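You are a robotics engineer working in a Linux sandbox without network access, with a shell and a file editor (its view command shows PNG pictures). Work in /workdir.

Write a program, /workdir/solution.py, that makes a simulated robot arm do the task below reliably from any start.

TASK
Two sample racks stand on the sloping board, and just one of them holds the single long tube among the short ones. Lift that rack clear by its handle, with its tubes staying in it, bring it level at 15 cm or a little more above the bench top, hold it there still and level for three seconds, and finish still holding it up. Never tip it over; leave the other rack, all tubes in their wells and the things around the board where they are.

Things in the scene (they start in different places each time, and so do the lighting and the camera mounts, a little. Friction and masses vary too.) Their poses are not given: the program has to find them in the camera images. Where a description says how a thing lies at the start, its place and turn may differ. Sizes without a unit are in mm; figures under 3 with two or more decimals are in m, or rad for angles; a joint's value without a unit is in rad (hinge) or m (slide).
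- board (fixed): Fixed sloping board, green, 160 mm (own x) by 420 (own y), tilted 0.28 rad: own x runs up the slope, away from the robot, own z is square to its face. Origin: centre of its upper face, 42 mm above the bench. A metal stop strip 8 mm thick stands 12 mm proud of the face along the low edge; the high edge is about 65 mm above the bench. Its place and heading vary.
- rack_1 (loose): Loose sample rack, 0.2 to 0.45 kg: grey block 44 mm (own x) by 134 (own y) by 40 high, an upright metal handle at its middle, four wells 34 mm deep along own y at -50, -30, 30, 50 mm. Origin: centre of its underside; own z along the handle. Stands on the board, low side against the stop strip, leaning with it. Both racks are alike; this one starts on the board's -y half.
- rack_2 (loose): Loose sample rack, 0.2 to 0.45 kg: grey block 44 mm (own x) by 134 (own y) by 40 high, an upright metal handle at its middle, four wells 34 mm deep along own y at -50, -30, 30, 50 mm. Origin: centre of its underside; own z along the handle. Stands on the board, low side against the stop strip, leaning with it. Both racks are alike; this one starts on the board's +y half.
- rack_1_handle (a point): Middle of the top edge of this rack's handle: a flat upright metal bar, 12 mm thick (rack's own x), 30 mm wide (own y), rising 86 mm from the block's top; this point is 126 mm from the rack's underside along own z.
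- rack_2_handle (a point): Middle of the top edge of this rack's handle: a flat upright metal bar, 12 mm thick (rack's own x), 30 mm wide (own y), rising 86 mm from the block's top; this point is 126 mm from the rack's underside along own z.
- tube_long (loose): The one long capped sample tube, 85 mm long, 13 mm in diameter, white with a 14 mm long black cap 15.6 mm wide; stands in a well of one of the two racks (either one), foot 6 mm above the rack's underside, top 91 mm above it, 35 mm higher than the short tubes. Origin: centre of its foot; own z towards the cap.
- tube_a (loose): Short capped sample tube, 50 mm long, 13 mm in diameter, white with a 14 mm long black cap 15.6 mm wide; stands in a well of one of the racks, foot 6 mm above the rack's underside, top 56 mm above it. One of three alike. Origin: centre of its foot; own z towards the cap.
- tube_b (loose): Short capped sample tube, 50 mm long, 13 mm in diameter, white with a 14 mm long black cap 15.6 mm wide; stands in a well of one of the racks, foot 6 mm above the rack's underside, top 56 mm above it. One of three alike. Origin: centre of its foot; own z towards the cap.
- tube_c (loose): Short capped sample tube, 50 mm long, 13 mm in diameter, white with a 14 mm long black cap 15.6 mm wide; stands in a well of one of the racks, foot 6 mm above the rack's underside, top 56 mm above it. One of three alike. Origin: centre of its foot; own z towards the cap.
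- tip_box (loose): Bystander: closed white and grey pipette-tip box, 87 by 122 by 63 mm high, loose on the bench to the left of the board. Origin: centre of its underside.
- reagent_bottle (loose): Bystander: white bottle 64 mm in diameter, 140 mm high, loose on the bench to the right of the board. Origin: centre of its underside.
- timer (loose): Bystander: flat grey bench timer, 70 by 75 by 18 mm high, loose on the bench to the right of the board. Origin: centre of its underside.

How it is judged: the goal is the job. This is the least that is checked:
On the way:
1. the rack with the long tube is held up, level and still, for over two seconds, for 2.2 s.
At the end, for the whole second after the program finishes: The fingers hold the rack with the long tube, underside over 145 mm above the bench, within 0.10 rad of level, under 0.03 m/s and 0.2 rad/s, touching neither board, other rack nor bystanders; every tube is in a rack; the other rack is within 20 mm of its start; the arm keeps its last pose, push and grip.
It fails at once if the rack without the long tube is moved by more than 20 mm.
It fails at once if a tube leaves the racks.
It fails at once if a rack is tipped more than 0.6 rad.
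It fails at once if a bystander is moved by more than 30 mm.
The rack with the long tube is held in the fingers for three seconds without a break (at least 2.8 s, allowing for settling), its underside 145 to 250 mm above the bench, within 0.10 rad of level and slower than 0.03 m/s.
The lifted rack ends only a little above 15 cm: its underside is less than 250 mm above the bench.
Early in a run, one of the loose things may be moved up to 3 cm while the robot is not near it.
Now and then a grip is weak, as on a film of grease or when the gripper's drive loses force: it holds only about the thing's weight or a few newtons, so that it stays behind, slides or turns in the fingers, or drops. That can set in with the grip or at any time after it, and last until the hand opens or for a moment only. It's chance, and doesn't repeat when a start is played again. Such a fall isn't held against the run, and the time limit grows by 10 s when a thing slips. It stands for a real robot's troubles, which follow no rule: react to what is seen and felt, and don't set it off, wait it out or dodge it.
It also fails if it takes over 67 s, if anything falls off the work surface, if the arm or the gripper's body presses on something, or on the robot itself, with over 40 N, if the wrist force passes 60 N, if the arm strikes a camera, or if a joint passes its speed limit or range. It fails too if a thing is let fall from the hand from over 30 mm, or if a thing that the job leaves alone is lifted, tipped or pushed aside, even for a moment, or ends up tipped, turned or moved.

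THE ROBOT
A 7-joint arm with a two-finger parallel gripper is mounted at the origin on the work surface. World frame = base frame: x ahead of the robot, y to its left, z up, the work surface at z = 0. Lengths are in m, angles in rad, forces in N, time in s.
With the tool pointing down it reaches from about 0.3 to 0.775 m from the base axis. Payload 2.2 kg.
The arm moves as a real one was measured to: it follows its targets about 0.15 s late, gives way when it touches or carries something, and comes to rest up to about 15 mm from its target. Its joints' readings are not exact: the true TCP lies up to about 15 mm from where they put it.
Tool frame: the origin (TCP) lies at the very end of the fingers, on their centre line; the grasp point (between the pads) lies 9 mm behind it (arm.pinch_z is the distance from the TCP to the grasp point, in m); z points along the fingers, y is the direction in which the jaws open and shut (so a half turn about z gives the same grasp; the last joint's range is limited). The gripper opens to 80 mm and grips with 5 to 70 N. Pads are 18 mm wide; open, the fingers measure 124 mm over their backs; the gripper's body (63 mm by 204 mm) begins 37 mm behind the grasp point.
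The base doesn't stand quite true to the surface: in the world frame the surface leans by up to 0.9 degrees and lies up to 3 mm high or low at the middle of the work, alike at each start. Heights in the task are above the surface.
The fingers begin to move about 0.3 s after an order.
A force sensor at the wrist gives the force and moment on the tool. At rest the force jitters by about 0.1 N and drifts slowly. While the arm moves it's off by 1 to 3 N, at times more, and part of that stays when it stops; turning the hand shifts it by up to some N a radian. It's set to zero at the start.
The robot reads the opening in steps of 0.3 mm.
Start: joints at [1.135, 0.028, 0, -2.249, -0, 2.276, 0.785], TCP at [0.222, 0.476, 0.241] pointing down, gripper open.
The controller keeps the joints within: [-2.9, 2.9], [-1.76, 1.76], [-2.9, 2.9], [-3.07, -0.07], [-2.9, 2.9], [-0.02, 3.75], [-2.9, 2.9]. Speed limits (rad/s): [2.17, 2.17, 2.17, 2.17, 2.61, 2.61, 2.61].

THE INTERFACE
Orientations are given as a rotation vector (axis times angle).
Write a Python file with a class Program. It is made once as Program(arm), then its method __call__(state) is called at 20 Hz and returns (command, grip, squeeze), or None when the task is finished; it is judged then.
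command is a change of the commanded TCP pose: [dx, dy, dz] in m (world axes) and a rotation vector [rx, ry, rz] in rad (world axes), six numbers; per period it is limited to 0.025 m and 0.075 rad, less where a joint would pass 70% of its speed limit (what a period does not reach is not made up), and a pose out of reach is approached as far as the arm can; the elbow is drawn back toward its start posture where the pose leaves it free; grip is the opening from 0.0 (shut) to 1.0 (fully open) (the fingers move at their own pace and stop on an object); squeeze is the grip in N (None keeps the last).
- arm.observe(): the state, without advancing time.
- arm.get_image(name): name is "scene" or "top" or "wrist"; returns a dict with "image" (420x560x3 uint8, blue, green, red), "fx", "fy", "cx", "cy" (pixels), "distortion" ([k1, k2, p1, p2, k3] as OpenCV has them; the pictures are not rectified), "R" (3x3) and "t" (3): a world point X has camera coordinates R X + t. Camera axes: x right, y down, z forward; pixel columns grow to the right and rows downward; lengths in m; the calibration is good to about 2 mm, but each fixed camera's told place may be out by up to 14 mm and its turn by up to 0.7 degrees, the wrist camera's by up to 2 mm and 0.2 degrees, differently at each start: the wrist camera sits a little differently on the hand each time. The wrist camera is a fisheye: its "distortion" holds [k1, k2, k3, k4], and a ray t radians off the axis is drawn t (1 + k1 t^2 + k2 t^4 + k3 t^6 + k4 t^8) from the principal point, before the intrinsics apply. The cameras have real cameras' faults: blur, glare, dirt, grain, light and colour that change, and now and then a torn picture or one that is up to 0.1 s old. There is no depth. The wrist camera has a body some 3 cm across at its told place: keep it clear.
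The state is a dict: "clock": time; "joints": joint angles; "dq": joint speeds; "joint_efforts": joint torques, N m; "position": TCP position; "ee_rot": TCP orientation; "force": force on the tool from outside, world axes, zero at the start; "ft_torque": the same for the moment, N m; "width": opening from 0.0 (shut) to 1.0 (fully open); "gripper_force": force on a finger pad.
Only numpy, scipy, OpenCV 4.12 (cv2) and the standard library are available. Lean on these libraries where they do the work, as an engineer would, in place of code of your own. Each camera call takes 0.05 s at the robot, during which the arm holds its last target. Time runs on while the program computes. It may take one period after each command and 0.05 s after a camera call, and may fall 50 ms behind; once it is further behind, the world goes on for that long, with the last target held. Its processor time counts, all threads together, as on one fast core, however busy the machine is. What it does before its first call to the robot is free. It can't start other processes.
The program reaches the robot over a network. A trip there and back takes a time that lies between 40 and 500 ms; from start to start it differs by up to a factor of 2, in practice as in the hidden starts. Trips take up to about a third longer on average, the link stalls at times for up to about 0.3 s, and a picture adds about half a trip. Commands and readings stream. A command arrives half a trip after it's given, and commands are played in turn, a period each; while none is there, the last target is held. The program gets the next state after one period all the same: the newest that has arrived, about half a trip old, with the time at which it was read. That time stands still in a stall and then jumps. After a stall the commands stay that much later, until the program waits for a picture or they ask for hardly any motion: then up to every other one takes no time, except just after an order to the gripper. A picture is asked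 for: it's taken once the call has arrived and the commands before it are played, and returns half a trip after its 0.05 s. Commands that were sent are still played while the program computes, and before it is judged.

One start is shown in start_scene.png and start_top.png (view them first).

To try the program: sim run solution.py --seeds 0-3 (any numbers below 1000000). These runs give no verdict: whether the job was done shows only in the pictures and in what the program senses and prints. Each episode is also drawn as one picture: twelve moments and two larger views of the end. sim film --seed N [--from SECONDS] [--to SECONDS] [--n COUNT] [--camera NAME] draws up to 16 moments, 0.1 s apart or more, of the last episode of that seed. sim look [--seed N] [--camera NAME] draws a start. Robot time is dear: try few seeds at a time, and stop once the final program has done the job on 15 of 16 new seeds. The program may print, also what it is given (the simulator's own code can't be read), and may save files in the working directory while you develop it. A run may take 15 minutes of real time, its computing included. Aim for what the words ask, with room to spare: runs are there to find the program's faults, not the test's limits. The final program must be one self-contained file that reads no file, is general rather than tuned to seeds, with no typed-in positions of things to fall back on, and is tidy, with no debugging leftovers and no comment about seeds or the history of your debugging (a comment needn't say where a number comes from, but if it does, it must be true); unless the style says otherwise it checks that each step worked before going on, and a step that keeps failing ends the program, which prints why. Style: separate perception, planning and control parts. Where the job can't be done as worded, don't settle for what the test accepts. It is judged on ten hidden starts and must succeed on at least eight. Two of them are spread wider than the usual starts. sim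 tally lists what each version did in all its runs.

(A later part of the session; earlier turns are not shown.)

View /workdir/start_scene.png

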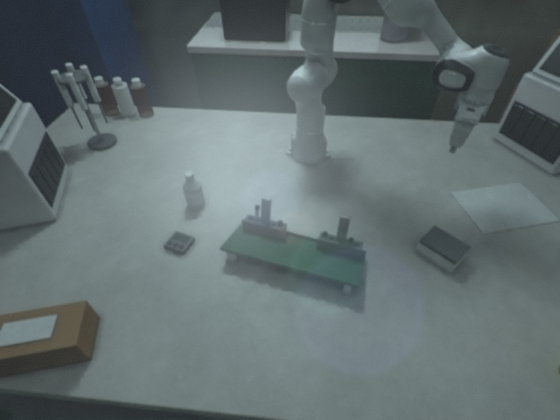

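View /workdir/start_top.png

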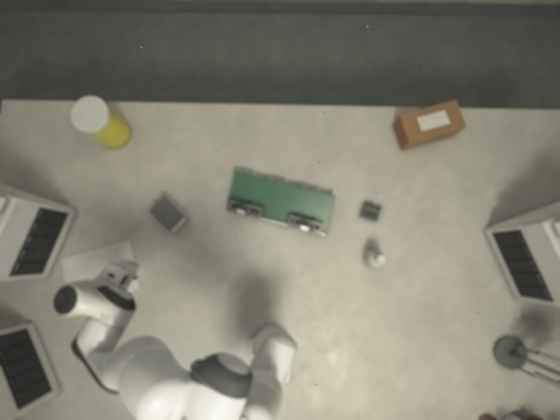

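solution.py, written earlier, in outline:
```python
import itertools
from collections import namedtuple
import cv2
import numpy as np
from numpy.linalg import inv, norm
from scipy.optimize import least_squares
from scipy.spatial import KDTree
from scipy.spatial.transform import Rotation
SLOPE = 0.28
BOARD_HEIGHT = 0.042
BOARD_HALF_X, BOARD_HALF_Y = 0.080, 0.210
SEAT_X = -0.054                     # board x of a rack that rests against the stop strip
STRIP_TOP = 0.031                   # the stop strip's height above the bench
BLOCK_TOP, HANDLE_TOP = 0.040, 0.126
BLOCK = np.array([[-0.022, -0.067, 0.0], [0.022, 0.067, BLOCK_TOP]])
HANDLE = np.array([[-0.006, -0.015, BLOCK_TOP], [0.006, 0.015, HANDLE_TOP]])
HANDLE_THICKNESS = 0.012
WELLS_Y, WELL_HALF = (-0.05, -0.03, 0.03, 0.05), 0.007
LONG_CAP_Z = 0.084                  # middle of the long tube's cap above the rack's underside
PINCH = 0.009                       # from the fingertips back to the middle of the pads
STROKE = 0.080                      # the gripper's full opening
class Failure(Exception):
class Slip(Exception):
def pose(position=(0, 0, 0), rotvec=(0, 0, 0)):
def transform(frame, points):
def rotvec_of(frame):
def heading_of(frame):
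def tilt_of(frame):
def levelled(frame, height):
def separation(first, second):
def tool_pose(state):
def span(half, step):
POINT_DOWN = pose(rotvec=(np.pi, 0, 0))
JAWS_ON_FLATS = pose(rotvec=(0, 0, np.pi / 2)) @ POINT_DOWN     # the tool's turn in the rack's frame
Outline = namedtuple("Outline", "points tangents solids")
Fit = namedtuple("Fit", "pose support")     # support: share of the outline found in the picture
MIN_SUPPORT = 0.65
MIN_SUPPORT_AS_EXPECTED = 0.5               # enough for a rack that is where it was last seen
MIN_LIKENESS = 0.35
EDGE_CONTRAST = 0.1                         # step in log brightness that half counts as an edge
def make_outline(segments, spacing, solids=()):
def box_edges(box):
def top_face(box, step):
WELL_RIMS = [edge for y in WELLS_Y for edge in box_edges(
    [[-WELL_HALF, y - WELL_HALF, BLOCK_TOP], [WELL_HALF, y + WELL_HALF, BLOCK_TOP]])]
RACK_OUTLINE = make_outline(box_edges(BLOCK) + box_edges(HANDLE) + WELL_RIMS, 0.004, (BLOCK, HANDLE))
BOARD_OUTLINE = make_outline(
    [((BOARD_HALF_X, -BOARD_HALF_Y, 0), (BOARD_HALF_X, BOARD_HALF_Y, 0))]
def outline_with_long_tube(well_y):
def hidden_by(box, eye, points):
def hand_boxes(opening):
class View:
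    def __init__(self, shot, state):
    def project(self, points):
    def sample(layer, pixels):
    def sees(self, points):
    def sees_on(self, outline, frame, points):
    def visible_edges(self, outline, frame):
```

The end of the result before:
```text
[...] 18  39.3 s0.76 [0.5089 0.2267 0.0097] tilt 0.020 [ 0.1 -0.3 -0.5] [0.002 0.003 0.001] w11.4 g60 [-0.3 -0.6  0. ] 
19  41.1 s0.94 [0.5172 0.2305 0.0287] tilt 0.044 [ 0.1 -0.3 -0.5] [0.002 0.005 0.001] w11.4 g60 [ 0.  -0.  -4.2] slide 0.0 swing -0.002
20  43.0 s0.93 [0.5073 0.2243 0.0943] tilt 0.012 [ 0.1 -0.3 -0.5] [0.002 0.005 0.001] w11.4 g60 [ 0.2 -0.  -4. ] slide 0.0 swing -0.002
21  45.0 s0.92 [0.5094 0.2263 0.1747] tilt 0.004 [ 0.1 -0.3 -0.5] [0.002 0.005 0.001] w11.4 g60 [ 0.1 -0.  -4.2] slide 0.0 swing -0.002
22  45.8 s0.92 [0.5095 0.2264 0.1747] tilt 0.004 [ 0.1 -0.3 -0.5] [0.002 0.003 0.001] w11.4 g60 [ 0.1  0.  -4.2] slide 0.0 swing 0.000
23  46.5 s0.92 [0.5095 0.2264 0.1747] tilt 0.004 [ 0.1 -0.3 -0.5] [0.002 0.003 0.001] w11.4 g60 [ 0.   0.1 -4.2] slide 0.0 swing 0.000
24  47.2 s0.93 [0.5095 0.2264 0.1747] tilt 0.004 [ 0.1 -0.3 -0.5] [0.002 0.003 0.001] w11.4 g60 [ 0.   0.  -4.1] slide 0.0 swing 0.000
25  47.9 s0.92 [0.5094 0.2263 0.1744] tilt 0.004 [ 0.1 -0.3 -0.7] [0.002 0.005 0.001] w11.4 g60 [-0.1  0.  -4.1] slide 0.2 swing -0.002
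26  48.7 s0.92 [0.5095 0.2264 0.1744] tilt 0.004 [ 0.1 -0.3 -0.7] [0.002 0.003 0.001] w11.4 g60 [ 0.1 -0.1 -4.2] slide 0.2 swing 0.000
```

```bash
cd /workdir; sim film --seed 40 --from 22.9 --to 24.4 --n 16 --camera scene; sim film --seed 26 --from 22.8 --to 24.3 --n 16 --camera scene
```

View /workdir/pics/r_1799219682806.png

View /workdir/pics/film_15_26.png

```text
picture: /workdir/pics/part_0_40.png
picture: /workdir/pics/part_1_26.png
```

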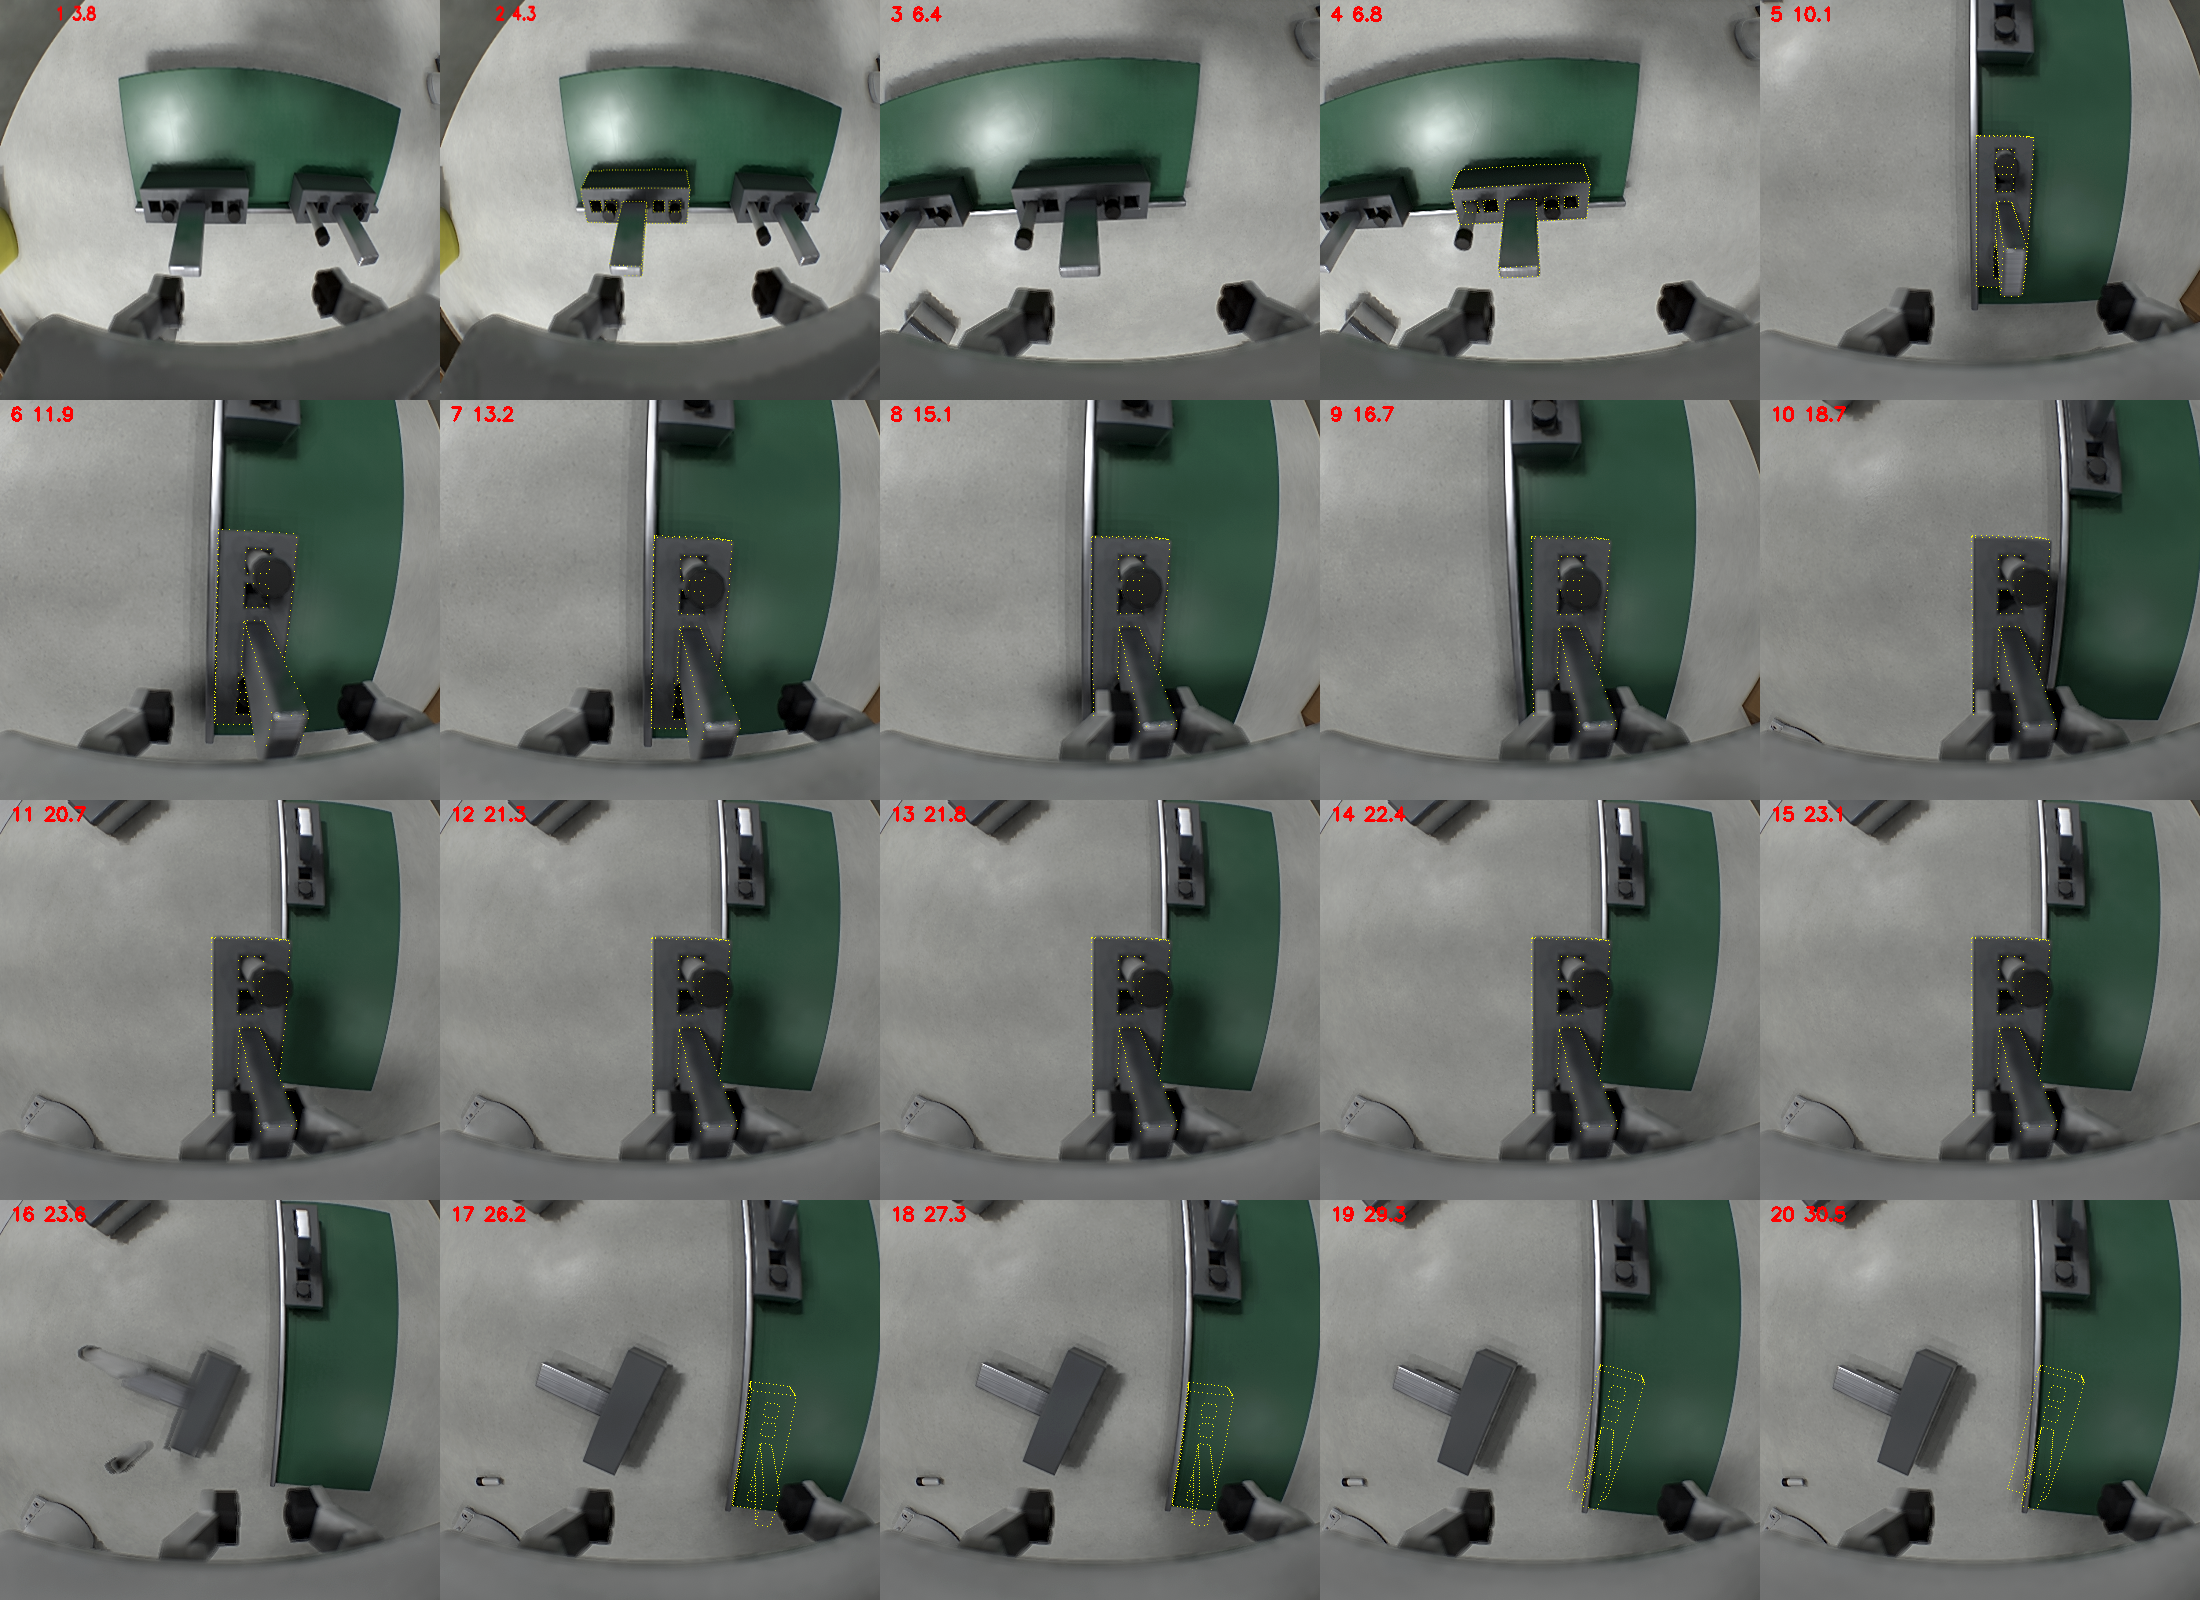

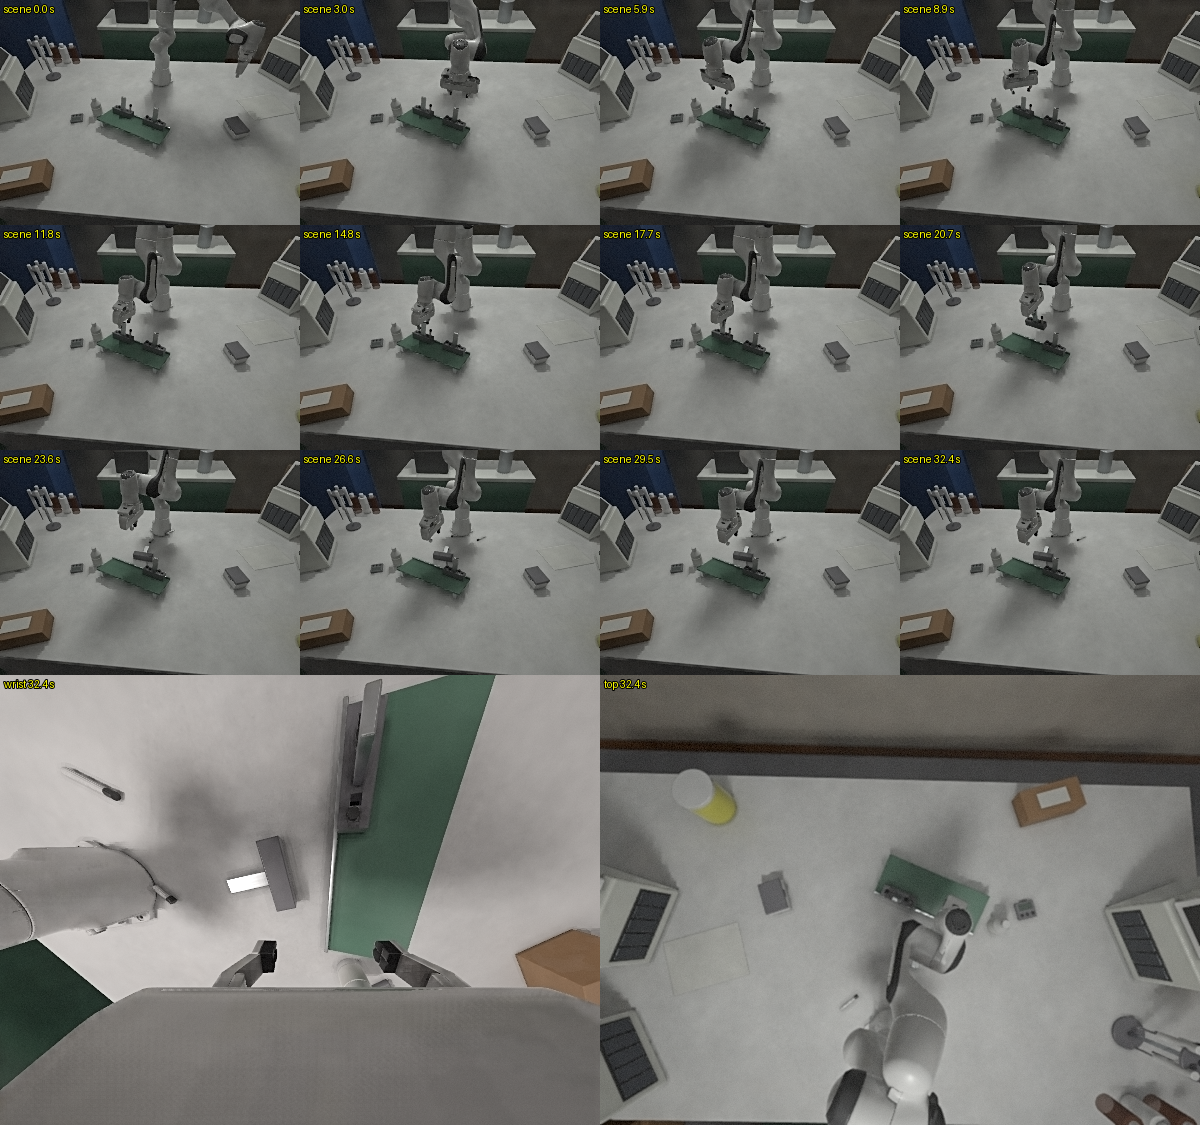

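View /workdir/pics/part_0_40.png

```bash
cd /workdir; sim film --seed 40 --from 23.0 --to 23.8 --n 9 --camera wrist; sim tally
```

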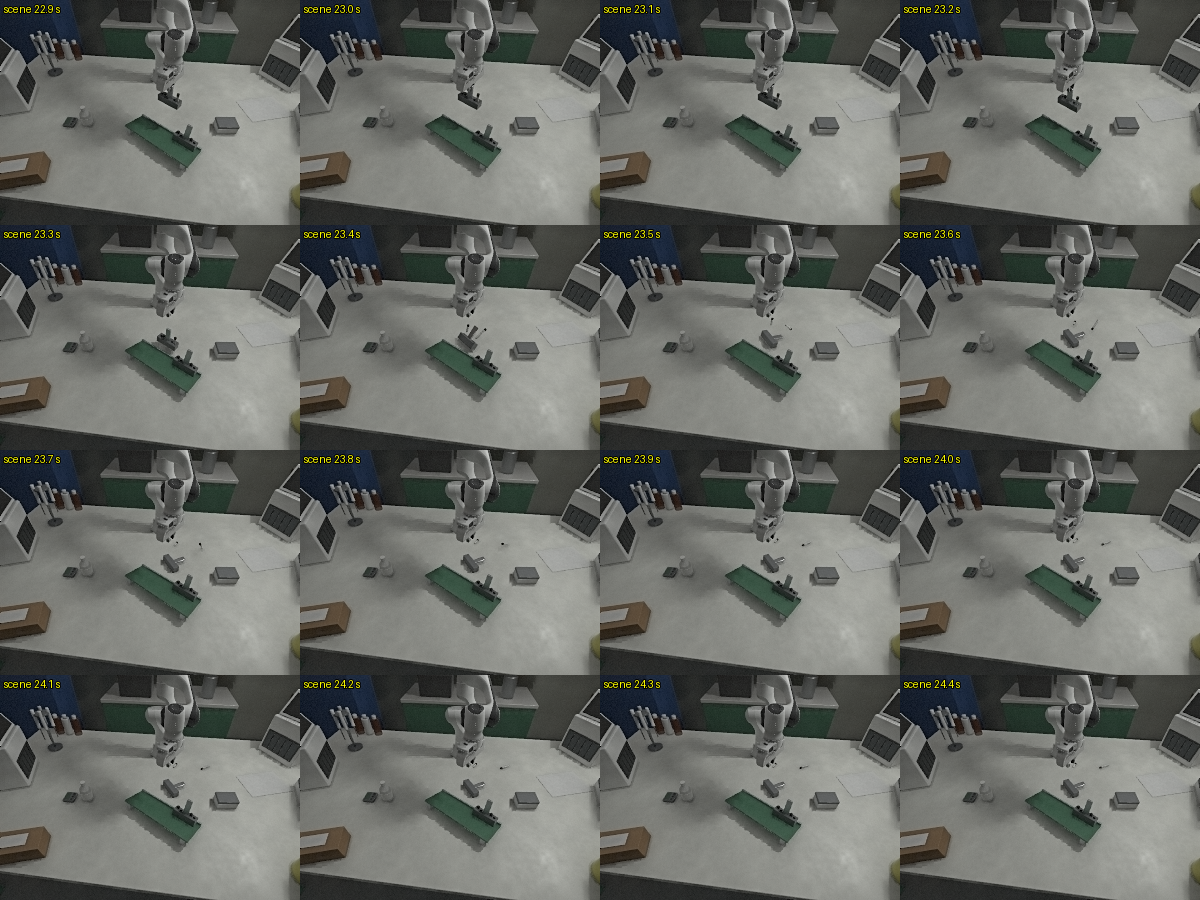

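```text
picture: /workdir/pics/part_2_40.png
version 1, dev/probe0.py: 2 runs, on seeds 0-1; peak wrist force 0 N, highest fall 0 mm, largest shift of a thing to be left alone 0 mm
version 2, dev/probe1.py: 4 runs, on seeds 0-3; peak wrist force 4 N, highest fall 0 mm, largest shift of a thing to be left alone 0 mm
version 3, dev/run.py: 4 runs, on seeds 0-3; peak wrist force 18 N, highest fall 8 mm, largest shift of a thing to be left alone 0 mm
version 4, dev/run.py: 4 runs, on seeds 19,21,26,28; peak wrist force 10 N, highest fall 0 mm, largest shift of a thing to be left alone 0 mm
version 5, dev/runA.py: 1 runs, on seeds 26; peak wrist force 10 N, highest fall 144 mm, largest shift of a thing to be left alone 0 mm
version 6, dev/runB.py: 1 runs, on seeds 40; peak wrist force 4 N, highest fall 141 mm, largest shift of a thing to be left alone 0 mm
version 7, dev/runC.py: 1 runs, on seeds 41; peak wrist force 10 N, highest fall 0 mm, largest shift of a thing to be left alone 0 mm
version 8, dev/runD.py: 1 runs, on seeds 19; peak wrist force 11 N, highest fall 6 mm, largest shift of a thing to be left alone 0 mm
The program as it stands hasn't run.
```

View /workdir/pics/part_2_40.png

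```bash
cd /workdir; cat > dev/verify.py <<'E'
"""Held rack against the board and the other rack in the last wrist picture: no use of the arm's kinematics."""
import sys,pickle; sys.path.insert(0,'.')
from solution import *
np.set_printoptions(precision=4,suppress=True,linewidth=200)
for f in sys.argv[1:]:
    shots,log,fits,msgs,board,bench,held=pickle.load(open(f,'rb'))
    i,_,T=held[-1]; v=View(*shots[i][1:])
    segs=[((0.08,-0.21,0),(0.08,0.21,0))]+[((0.08,y,0),(-0.07,y,0)) for y in(-.21,.21)]+[((x,-0.21,0.012),(x,0.21,0.012)) for x in (-0.084,-0.076)]
    O=make_outline(segs,0.004); 
    pts=transform(inv(T)@board,O.points); eye=transform(inv(T),v.eye); keep=~hidden_by(BLOCK+[[-.003],[.003]],eye,pts)&~hidden_by(HANDLE,eye,pts)
    O=Outline(O.points[keep],O.tangents[keep],())
    b=fit_outline(v,O,board,(.01,.01,.01,.02,.02,.03),(6,4,3,2))
    W=b.pose@pose(rotvec=(0,SLOPE,0))@pose((0,0,-BOARD_HEIGHT)); R=inv(W)@T
    print(f,'sup %.2f'%b.support,'rack over bench',R[:3,3],'tilt %.3f'%tilt_of(R), msgs[-1][1])
E
python3 dev/verify.py data/r_* data/old/r_17992194*
```

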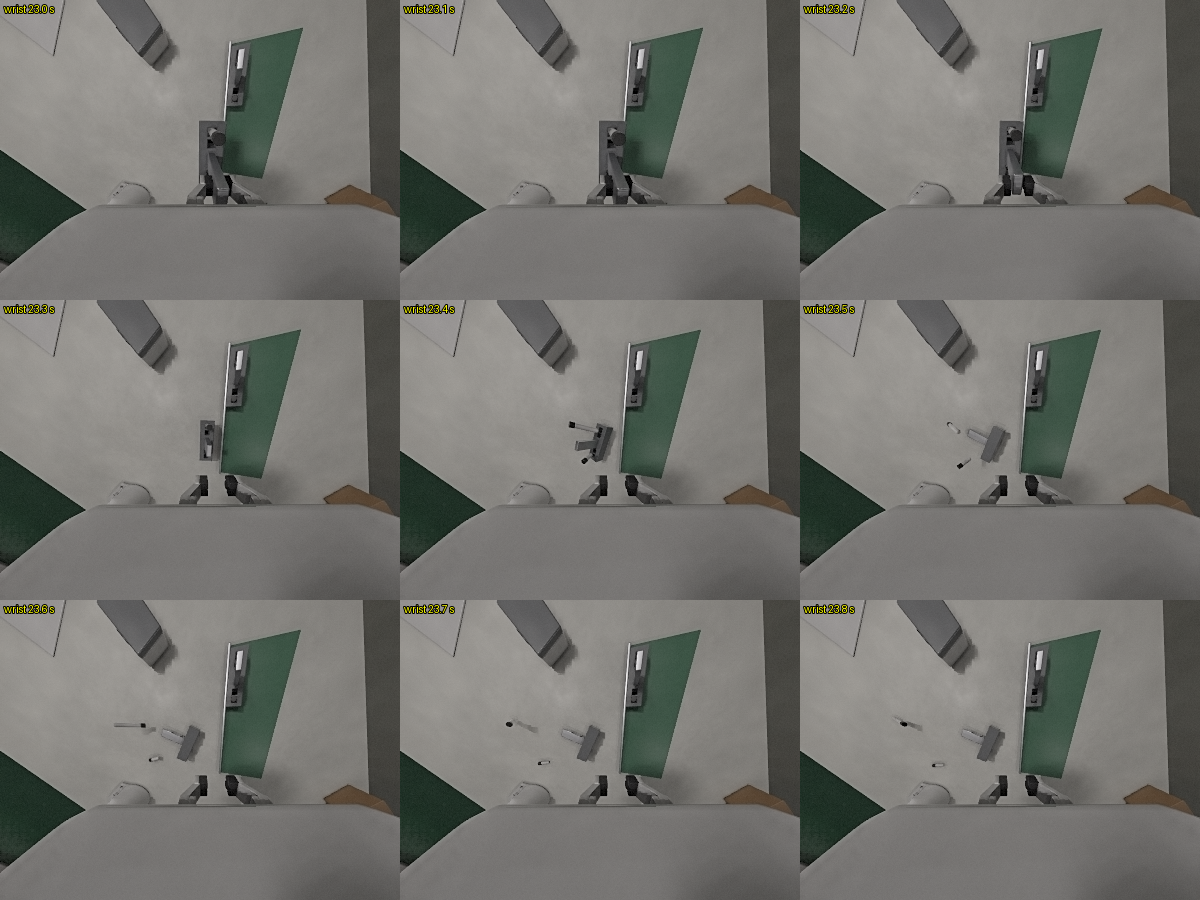

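```text
data/r_1799219633484.pkl sup 0.98 rack over bench [-0.1477 -0.0542  0.1704] tilt 0.009 stopped: the rack is not standing upright anywhere near where it slipped
data/r_1799219682806.pkl sup 0.92 rack over bench [-0.1427 -0.0582  0.1756] tilt 0.028 stopped: the rack is not standing upright anywhere near where it slipped
data/r_1799219742732.pkl sup 0.99 rack over bench [-0.1465 -0.0632  0.1668] tilt 0.022 held for 3.4 s at 170 mm, 0.005 rad from level
data/r_1799219813581.pkl sup 1.00 rack over bench [-0.1428  0.0634  0.1671] tilt 0.019 held for 3.4 s at 168 mm, 0.004 rad from level
data/old/r_1799219440578.pkl sup 0.99 rack over bench [-0.1427 -0.0587  0.1716] tilt 0.015 held for 3.4 s at 171 mm, 0.001 rad from level
data/old/r_1799219444167.pkl sup 0.99 rack over bench [-0.1483  0.0575  0.1715] tilt 0.018 held for 3.4 s at 171 mm, 0.004 rad from level
data/old/r_1799219445253.pkl sup 1.00 rack over bench [-0.1453  0.0594  0.1696] tilt 0.016 held for 3.4 s at 171 mm, 0.004 rad from level
data/old/r_1799219446500.pkl sup 0.97 rack over bench [-0.147  -0.0546  0.1712] tilt 0.011 held for 3.4 s at 169 mm, 0.007 rad from level
```

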